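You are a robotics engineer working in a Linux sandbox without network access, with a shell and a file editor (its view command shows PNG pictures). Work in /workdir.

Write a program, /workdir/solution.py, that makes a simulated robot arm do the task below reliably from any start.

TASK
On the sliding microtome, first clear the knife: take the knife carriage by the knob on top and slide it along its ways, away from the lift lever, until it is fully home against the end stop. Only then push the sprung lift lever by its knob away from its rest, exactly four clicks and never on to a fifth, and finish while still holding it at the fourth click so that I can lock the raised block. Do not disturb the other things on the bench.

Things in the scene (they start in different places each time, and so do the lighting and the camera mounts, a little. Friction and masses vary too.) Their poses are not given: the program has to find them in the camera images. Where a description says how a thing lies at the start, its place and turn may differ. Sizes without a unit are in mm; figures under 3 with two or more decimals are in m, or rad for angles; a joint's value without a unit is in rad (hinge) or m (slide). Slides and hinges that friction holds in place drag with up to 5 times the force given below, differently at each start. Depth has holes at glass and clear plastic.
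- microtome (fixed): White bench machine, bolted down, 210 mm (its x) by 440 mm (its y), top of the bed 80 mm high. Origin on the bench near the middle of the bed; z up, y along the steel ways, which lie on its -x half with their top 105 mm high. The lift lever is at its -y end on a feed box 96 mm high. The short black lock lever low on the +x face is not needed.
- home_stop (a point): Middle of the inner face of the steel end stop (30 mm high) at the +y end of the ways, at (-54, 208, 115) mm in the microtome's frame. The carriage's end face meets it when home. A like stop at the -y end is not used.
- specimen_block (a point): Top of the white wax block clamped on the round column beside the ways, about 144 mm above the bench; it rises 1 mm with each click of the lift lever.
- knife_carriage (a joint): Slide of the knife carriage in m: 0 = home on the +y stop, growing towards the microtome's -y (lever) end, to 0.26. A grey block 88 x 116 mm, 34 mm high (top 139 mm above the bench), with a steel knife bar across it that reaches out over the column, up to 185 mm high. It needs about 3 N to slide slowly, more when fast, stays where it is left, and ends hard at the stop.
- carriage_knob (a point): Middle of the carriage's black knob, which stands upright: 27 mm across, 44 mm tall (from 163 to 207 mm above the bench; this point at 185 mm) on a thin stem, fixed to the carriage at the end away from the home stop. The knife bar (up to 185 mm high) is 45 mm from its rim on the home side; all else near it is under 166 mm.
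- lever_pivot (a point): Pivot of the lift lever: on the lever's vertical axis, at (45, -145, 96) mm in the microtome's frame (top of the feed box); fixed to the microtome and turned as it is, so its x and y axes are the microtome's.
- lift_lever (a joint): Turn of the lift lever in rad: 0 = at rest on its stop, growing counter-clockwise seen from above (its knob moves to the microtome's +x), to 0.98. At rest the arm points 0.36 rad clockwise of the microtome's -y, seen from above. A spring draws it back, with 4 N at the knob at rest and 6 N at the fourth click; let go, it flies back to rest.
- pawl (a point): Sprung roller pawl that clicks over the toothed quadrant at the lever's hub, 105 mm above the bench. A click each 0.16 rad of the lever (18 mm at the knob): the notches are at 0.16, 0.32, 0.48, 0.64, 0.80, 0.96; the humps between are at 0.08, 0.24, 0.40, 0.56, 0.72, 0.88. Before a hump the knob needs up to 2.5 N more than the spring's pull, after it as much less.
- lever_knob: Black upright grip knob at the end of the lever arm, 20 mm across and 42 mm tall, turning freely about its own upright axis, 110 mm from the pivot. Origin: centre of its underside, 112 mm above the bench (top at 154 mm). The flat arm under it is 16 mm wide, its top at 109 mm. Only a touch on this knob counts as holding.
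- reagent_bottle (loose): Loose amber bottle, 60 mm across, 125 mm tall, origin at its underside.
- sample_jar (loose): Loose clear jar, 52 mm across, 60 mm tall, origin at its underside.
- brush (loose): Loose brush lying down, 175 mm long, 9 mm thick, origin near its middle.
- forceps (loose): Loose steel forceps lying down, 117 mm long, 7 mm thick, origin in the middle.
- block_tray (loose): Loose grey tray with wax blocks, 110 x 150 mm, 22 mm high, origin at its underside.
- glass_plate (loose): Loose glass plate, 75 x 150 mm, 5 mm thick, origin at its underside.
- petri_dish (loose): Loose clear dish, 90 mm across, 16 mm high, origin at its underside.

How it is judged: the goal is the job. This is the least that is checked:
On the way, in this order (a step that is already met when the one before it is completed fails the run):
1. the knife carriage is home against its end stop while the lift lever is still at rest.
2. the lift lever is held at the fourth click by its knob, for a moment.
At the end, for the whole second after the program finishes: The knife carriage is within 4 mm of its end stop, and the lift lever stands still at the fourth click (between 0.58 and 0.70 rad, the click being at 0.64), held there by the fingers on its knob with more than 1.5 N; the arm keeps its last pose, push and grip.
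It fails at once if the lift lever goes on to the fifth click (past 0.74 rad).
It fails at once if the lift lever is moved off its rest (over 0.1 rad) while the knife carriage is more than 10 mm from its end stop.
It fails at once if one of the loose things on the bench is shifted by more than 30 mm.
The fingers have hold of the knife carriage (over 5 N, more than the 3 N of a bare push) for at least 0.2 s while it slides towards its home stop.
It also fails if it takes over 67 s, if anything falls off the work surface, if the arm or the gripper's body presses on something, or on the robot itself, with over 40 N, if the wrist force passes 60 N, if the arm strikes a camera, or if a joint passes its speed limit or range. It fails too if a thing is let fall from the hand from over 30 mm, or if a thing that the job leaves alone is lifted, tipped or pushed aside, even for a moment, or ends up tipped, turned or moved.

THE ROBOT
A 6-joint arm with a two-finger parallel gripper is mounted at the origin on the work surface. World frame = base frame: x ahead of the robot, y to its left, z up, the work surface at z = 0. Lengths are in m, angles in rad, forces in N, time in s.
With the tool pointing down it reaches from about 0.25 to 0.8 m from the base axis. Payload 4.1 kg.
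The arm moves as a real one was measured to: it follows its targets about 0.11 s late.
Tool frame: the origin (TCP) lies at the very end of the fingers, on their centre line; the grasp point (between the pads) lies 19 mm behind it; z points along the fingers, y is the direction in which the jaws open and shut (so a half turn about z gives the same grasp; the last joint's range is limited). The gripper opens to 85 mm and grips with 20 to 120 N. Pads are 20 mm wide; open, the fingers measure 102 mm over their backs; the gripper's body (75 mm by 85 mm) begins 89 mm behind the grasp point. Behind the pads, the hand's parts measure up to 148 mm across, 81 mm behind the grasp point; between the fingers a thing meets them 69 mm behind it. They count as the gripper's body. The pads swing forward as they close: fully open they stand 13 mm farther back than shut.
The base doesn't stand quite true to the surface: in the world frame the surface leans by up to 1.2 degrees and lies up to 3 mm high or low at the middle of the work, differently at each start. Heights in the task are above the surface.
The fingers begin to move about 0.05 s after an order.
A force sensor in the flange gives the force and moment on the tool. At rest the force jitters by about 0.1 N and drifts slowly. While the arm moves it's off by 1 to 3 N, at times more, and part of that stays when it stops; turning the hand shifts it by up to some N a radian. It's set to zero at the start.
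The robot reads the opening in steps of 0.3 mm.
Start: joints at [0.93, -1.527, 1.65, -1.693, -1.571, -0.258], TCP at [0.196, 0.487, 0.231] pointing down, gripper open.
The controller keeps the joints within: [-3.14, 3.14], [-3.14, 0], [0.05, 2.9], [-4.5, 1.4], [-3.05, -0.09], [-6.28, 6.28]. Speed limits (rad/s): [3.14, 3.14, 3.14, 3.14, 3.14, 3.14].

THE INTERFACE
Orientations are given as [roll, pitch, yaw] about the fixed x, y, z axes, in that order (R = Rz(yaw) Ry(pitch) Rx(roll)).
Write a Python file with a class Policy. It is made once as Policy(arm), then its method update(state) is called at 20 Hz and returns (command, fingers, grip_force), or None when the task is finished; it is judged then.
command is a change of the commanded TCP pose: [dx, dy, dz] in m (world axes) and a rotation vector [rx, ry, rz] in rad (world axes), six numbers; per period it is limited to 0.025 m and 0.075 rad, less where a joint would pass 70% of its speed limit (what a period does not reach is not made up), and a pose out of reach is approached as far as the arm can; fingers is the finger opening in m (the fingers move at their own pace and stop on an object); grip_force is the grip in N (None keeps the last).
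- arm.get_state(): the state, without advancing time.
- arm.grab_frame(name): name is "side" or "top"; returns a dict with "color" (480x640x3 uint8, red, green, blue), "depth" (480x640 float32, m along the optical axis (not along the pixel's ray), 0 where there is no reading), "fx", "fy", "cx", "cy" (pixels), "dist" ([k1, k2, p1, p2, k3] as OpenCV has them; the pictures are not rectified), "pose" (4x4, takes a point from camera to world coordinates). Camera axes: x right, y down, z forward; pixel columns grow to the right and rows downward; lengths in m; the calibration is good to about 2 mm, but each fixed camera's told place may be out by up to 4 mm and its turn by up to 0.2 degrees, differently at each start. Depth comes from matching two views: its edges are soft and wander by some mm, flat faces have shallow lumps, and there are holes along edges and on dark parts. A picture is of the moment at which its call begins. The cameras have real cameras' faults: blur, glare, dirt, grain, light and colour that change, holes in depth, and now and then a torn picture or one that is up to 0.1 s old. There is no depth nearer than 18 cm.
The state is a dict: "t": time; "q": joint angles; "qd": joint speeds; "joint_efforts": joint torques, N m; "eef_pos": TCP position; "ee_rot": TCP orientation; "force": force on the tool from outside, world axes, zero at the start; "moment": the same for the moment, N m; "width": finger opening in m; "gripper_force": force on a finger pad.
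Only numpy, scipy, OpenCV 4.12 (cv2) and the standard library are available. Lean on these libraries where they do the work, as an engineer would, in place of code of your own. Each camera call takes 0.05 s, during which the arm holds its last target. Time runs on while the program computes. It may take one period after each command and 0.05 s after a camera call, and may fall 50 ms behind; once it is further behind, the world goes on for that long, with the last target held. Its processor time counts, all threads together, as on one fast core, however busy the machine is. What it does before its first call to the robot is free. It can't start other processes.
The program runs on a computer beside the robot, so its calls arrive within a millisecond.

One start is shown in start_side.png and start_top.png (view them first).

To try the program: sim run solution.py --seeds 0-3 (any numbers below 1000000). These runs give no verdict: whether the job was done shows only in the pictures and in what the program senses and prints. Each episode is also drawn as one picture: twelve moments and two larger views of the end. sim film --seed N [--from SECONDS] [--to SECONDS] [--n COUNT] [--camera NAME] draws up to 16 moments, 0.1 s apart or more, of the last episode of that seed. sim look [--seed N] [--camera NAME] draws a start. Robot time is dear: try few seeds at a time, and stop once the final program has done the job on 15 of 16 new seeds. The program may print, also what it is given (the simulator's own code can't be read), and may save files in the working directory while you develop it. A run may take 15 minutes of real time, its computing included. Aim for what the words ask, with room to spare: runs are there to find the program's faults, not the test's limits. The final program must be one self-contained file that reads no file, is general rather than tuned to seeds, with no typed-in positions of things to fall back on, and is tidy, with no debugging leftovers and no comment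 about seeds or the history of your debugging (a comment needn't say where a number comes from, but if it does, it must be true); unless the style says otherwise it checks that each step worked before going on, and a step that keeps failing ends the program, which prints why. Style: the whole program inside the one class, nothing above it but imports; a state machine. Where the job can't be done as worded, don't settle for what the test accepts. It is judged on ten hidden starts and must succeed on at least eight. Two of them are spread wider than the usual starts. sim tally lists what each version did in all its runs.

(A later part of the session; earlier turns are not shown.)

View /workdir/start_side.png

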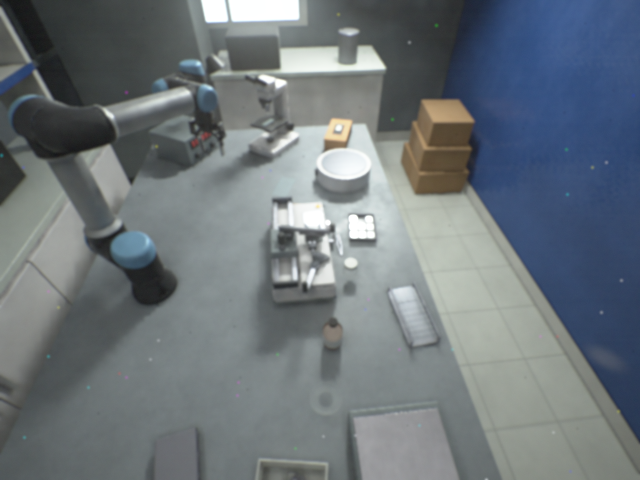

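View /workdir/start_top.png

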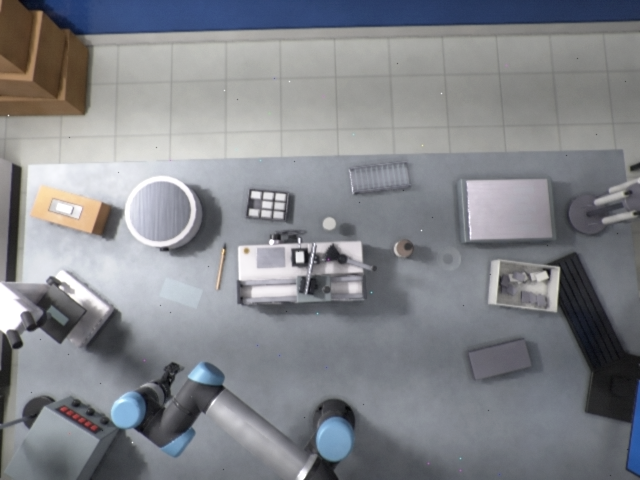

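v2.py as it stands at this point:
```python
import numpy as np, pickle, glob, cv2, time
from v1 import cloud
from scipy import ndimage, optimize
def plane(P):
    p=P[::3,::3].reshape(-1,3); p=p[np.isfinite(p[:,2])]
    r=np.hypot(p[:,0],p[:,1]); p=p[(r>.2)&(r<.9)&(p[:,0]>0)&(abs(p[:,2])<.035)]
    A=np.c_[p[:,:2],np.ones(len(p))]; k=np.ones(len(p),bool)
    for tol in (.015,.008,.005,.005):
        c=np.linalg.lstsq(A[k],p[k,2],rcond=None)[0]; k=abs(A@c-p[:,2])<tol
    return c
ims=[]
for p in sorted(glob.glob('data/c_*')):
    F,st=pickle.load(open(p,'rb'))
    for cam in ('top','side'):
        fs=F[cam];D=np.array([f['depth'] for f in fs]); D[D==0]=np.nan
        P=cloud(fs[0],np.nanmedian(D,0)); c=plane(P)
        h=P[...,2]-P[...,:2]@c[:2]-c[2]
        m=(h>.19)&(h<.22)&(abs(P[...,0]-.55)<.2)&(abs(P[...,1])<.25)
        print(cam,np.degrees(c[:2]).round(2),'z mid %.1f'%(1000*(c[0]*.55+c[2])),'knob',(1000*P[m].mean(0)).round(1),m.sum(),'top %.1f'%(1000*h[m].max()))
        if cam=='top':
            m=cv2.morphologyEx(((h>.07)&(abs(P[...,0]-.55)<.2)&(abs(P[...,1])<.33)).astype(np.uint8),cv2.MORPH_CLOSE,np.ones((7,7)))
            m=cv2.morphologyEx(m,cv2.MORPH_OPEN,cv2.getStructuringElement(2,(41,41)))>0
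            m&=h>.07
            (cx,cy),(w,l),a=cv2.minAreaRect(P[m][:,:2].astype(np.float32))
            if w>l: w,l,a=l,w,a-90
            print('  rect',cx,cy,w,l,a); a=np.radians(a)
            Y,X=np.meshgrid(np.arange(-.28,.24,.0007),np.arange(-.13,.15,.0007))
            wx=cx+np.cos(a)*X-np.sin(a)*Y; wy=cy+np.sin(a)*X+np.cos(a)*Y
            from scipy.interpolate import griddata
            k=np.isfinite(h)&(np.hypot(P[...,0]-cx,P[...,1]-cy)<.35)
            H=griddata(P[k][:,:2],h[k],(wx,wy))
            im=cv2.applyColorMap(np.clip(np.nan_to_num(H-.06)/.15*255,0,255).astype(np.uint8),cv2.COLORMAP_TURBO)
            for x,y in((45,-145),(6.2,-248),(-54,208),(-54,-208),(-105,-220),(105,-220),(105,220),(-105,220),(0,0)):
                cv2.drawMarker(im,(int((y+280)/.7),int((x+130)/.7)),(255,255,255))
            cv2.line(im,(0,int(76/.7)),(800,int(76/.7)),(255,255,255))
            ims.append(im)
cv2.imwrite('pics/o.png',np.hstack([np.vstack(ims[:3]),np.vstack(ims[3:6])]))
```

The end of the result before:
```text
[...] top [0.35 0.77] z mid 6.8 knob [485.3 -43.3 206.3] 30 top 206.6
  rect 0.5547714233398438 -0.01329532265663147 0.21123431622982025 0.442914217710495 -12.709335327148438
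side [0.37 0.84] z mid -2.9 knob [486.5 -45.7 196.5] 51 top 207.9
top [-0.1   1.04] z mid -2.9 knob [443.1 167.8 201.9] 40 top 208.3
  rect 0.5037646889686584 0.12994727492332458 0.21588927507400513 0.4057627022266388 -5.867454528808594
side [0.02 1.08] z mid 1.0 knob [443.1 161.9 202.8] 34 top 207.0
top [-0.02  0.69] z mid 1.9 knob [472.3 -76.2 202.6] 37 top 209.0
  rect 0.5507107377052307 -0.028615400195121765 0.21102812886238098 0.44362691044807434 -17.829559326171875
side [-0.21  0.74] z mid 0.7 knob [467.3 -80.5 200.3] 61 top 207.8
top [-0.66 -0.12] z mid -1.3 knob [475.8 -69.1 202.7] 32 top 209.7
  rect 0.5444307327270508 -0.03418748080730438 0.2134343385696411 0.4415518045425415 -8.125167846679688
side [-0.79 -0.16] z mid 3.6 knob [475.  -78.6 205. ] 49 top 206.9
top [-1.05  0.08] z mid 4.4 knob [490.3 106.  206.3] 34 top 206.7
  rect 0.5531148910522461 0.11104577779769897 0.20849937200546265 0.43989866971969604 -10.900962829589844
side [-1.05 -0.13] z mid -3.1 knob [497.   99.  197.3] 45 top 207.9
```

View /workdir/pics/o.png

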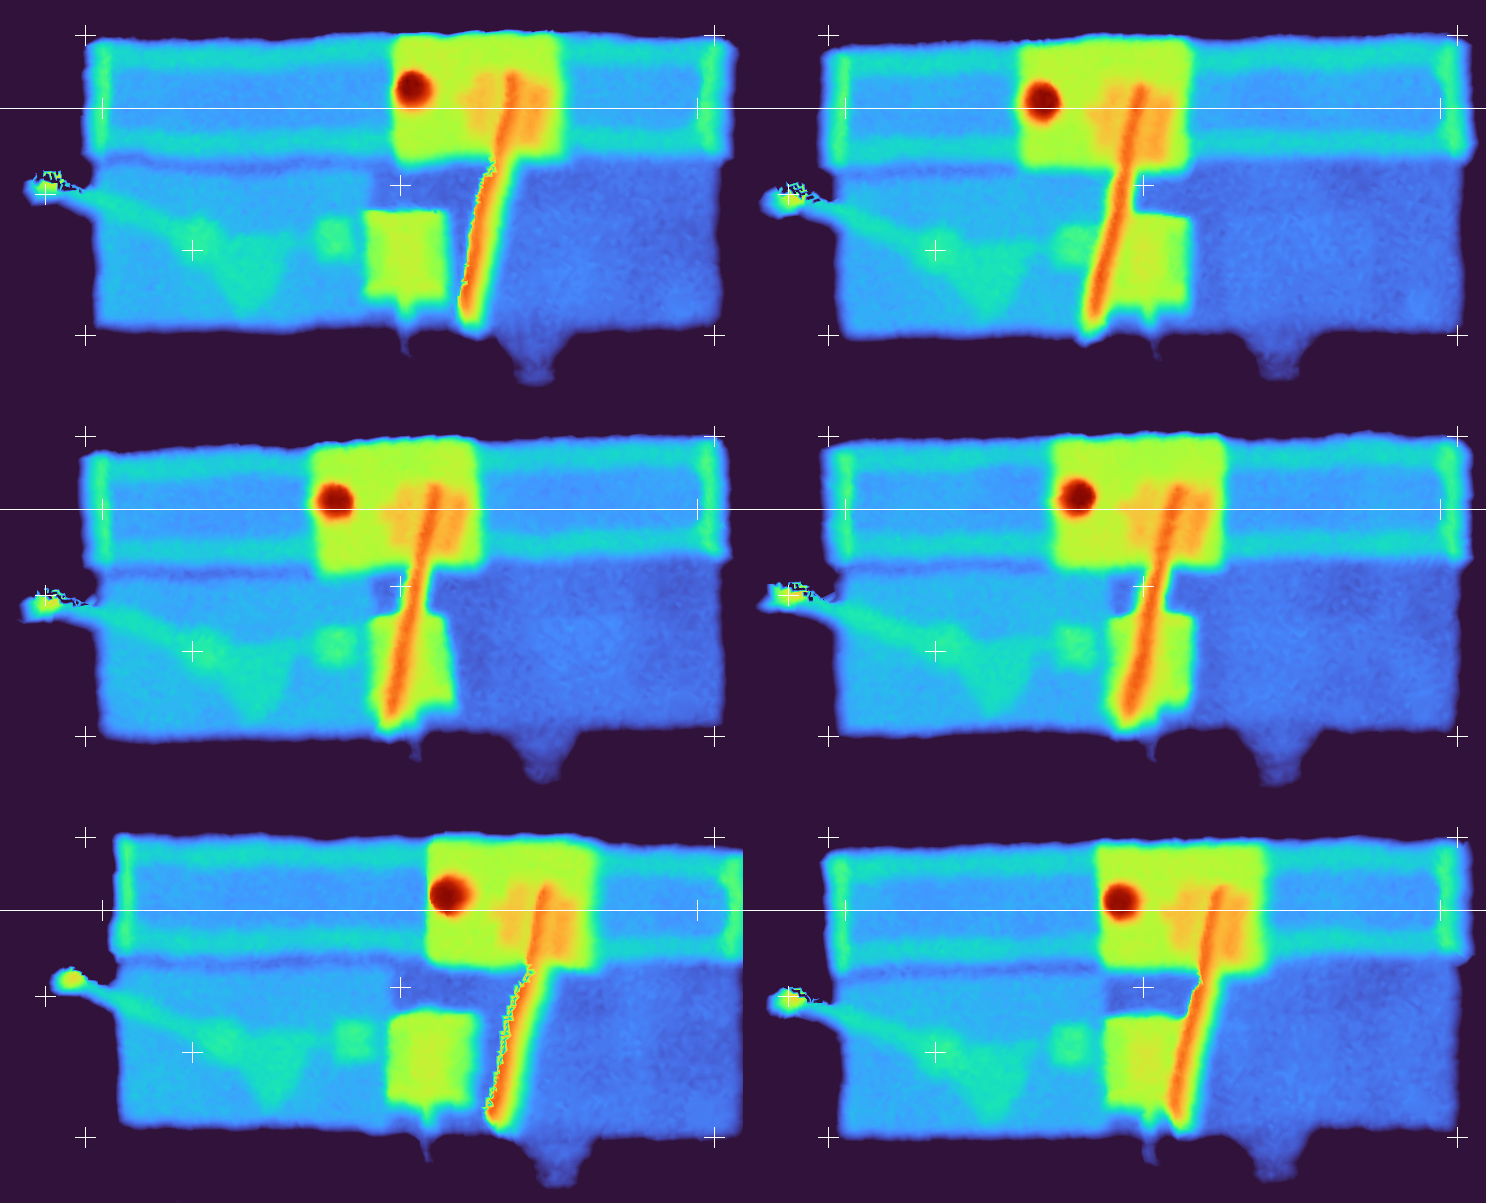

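```bash
cd /workdir; cat > solution.py <<'E'
import cv2
import numpy as np
from scipy import ndimage, optimize
from scipy.spatial.transform import Rotation


class Policy:
    """Slides the microtome's knife carriage home, then holds the lift lever at its fourth click.

    A height model of the microtome is fitted to the top camera's depth, and its place is then
    corrected by touch. Each state is a method that runs once a period and names the next state
    with enter(). Positions and forces are in the microtome's frame unless they say "world".
    """

    PERIOD = 0.05
    X, Y, Z = np.eye(3)

    # Height model: boxes (x0, x1, y0, y1, top) in mm, the carriage's as it stands at home.
    BODY_BOXES = ((-98, 103, -216, 218, 80), (-96, -12, -220, 220, 93), (-96, -78, -220, 220, 105),
                  (-30, -12, -220, 220, 105), (-96, -12, 208, 220, 130), (-96, -12, -220, -208, 130),
                  (-5, 103, -216, -24, 96), (21, 83, -27, 27, 141), (30, 58, -62, -34, 114))
    CARRIAGE_BOXES = ((-98, -10, 92, 208, 139), (-72, -26, 142, 198, 162))
    KNIFE_BAR = ((-68, 176), (98, 144), 14, 185)  # two ends, width, top
    MODEL_HALF = 320

    KNOB_HOME = np.array([-0.060, 0.107, 0.207])  # top of the carriage's knob
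    KNOB_WIDTH = 0.027
    CARRIAGE_RANGE = 0.26
    PIVOT = np.array([0.045, -0.145, 0.0])
    LEVER_RADIUS = 0.110
    LEVER_REST = -0.36
    LEVER_KNOB_WIDTH = 0.020
    CLICK = 0.16
    CLICKS = 4

    # ---------------------------------------------------------------- seeing

    def depth_cloud(self, camera, count):
        """World points from the median of several depth pictures, and the camera's place."""
        frames = [self.arm.grab_frame(camera) for _ in range(count)]
        stack = np.sort(np.dstack([f["depth"] for f in frames]), axis=2)
        readings = (stack > 0).sum(axis=2)
        rows, cols = np.nonzero(readings > count // 2)
        depth = stack[rows, cols, count - 1 - readings[rows, cols] // 2]
        f = frames[0]
        matrix = np.array([[f["fx"], 0, f["cx"]], [0, f["fy"], f["cy"]], [0, 0, 1]])
        pixels = np.c_[cols, rows].astype(float)[:, None]
        rays = cv2.undistortPoints(pixels, matrix, np.asarray(f["dist"]))[:, 0]
        pose = np.asarray(f["pose"])
        return np.c_[rays * depth[:, None], depth] @ pose[:3, :3].T + pose[:3, 3], pose[:3, 3]

    @staticmethod
    def bench_plane(cloud):
        """(a, b, c) of the bench z = a x + b y + c, or None if too little of it shows."""
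        points = cloud[::5]
        reach = np.hypot(points[:, 0], points[:, 1])
        points = points[(reach > 0.2) & (reach < 0.9) & (np.abs(points[:, 2]) < 0.035)]
        terms = np.c_[points[:, :2], np.ones(len(points))]
        flat = np.ones(len(points), bool)
        for tolerance in (0.015, 0.008, 0.005, 0.005):
            if flat.sum() < 500:
                return None
            plane = np.linalg.lstsq(terms[flat], points[flat, 2], rcond=None)[0]
            flat = np.abs(terms @ plane - points[:, 2]) < tolerance
        return plane

    @staticmethod
    def in_frame(xy, x, y, yaw):
        """Plan coordinates in a frame at (x, y) turned by yaw."""
        c, s = np.cos(yaw), np.sin(yaw)
        return (xy - (x, y)) @ np.array([[c, -s], [s, c]])

    def find_footprint(self, points):
        """Rough (x, y, yaw) of the raised patch most like the bed, good to a half turn."""
        cell = 0.01
        edges = np.arange(-120, 121) * cell
        raised = points[(points[:, 2] > 0.06) & (points[:, 2] < 0.225)]
        filled = (np.histogram2d(raised[:, 0], raised[:, 1], (edges, edges))[0] > 1).astype(np.float32)
        centres = edges[:-1] + cell / 2
        in_reach = np.hypot(centres[:, None], centres) < 0.85
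        grid = np.moveaxis(np.mgrid[-30:31, -30:31], 0, -1) * cell
        found = []
        for yaw in np.radians(np.arange(-90, 90, 4)):
            outside = (np.abs(self.in_frame(grid, 0, 0, yaw)) - (0.105, 0.220)).max(axis=-1)
            kernel = np.select([outside < 0, outside < 0.04], [1, -1]).astype(np.float32)
            score = cv2.filter2D(filled, -1, kernel, borderType=cv2.BORDER_CONSTANT) * in_reach
            _, best, _, (col, row) = cv2.minMaxLoc(score)
            found.append((best, centres[row], centres[col], yaw))
        return max(found)[1:]

    def height_models(self):
        """Height pictures (1 mm a pixel, rows along y) of the body and of the carriage at home."""
        half = self.MODEL_HALF
        body, carriage = np.zeros((2, 2 * half, 2 * half), np.float32)
        for picture, boxes in ((body, self.BODY_BOXES), (carriage, self.CARRIAGE_BOXES)):
            for x0, x1, y0, y1, top in boxes:
                picture[half + y0:half + y1 + 1, half + x0:half + x1 + 1] = top

        def pixel(mm):
            return tuple(int(round(v)) + half for v in mm[:2])

        lever_knob = pixel(1000 * self.lever_point(0.0))
        cv2.line(body, pixel(1000 * self.PIVOT), lever_knob, 109, 16)
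        cv2.circle(body, lever_knob, 10, 154, -1)
        start, end, width, top = self.KNIFE_BAR
        cv2.line(carriage, pixel(start), pixel(end), top, width)
        cv2.circle(carriage, pixel(1000 * self.KNOB_HOME), 13, 207, -1)
        return [cv2.GaussianBlur(picture, (0, 0), 4) / 1000 for picture in (body, carriage)]

    def fit_microtome(self, points, eye):
        """(x, y, yaw, carriage slide) from points whose z is the height over the bench, or None."""
        # Low points are drawn up their rays to the bed's level, so that soft edges stay in place.
        along = (eye[2] - np.maximum(points[:, 2], 0.085)) / (eye[2] - points[:, 2])
        points = np.c_[eye[:2] + (points[:, :2] - eye[:2]) * along[:, None], points[:, 2]]
        x, y, yaw = self.find_footprint(points)
        local = self.in_frame(points[:, :2], x, y, yaw)
        near = (np.abs(local) < (0.135, 0.275)).all(axis=1) & (np.abs(points[:, 2] - 0.1) < 0.125)
        points, local = points[near], local[near]
        knob_top = local[points[:, 2] > 0.195]
        if len(knob_top) < 4:
            return None
        knob = np.median(knob_top, axis=0)
        if knob[0] > 0:
            yaw, knob = yaw + np.pi, -knob

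        def misfit(guess):
            col, row = (1000 * self.in_frame(points[:, :2], *guess[:3]) + self.MODEL_HALF).T
            body, carriage = (ndimage.map_coordinates(model, [row + shift, col], float, order=1)
                              for model, shift in zip(self.models, (0, 1000 * guess[3])))
            return np.maximum(body, carriage) - points[:, 2]

        fit = optimize.least_squares(misfit, [x, y, yaw, self.KNOB_HOME[1] - knob[1]], loss="soft_l1",
                                     f_scale=0.008, x_scale=[1, 1, 6, 1], max_nfev=40)
        matched = np.mean(np.abs(fit.fun) < 0.012)
        return fit.x if matched > 0.75 and -0.01 < fit.x[3] < self.CARRIAGE_RANGE + 0.01 else None

    def lever_point(self, angle):
        """Place of the lever's knob in plan at a lever angle."""
        bearing = self.LEVER_REST + angle
        return self.PIVOT + self.LEVER_RADIUS * np.array([np.sin(bearing), -np.cos(bearing), 0.0])
E
cp solution.py vision_part.py
cat > v3.py <<'E'
import numpy as np, pickle, glob, cv2, time
from vision_part import *
from scipy.interpolate import griddata
class Arm:
    def __init__(s,F): s.F=F; s.i=0
    def grab_frame(s,n): s.i+=1; return s.F[n][s.i%8]
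Hs=[];Rs=[];Cs=[];RC=[]
for p in sorted(glob.glob('data/c_*')):
    F,st=pickle.load(open(p,'rb'))
    P=Policy.__new__(Policy);P.arm=Arm(F);P.models=P.height_models()
    t=time.process_time()
    c,eye=P.depth_cloud('top',7);pl=P.bench_plane(c)
    R=Rotation.align_vectors([[-pl[0],-pl[1],1]],[[0,0,1]])[0].as_matrix();o=np.array([0,0,pl[2]])
    pts=(c-o)@R;eye=(eye-o)@R
    f=P.fit_microtome(pts,eye);t=time.process_time()-t
    al=(eye[2]-np.maximum(pts[:,2],.085))/(eye[2]-pts[:,2]);L=P.in_frame(eye[:2]+(pts[:,:2]-eye[:2])*al[:,None],*f[:3]);h=pts[:,2]
    k=(abs(L)<(.16,.32)).all(1);L=L[k];h=h[k]
    kn=(h>.175)&(np.hypot(*(L-P.KNOB_HOME[:2]+(0,f[3])).T)<.025); lv=(h>.125)&(L[:,1]<-.23)&(L[:,1]>-.27)
    X,Y=np.meshgrid(np.arange(-320,320)/1e3,np.arange(-320,320)/1e3)
    H=griddata(L,h,(X,Y),fill_value=0);s=int(round(f[3]*1000))
    M=np.maximum(P.models[0],np.roll(P.models[1],-s,0))
    print(f.round(4),'t %.2f'%t,'knob',((L[kn].mean(0)+(0,f[3]))*1e3).round(1),'lever',(L[lv].mean(0)*1e3).round(1),np.mean(abs(H-M)[45:-45,185:-185]<.012))
    Hs.append(H);Rs.append(H-M);Cs.append(np.roll(H,s,0));RC.append(np.roll(H-M,s,0))
col=lambda a,lo,hi:cv2.applyColorMap(np.clip((a[:,170:470]-lo)/(hi-lo)*255,0,255).astype(np.uint8),cv2.COLORMAP_TURBO)
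cv2.imwrite('pics/o.png',cv2.resize(np.hstack([col(np.median(Hs,0),0,.21),col(np.mean(Rs,0),-.03,.03),col(np.median(Cs,0),0,.21),col(np.mean(RC,0),-.03,.03)]),None,fx=1.5,fy=1.5))
E
python3 -W ignore v3.py
```

View /workdir/pics/o.png

```text
[ 0.5728  0.0716 -0.1013  0.1025] t 0.85 knob [-59.5 107.8] lever [   2.5 -245.5] 0.854006734006734
[ 0.5531 -0.0061 -0.1946  0.1551] t 0.86 knob [-57.9 108.4] lever [   4.7 -247.5] 0.8687407407407407
[ 0.5006  0.1519 -0.1249  0.0953] t 0.82 knob [-60.3 108.3] lever [   4.1 -247. ] 0.8457441077441078
[ 0.5476 -0.0236 -0.293   0.1795] t 0.94 knob [-57.9 109.4] lever [   4.6 -245.3] 0.8415555555555555
[ 0.5382 -0.0302 -0.1317  0.1563] t 0.82 knob [-58.8 108.3] lever [   5.9 -245. ] 0.8525656565656565
[ 0.5483  0.1128 -0.1734  0.124 ] t 0.83 knob [-59.7 107.1] lever [   4.6 -244.5] 0.8625387205387205
```

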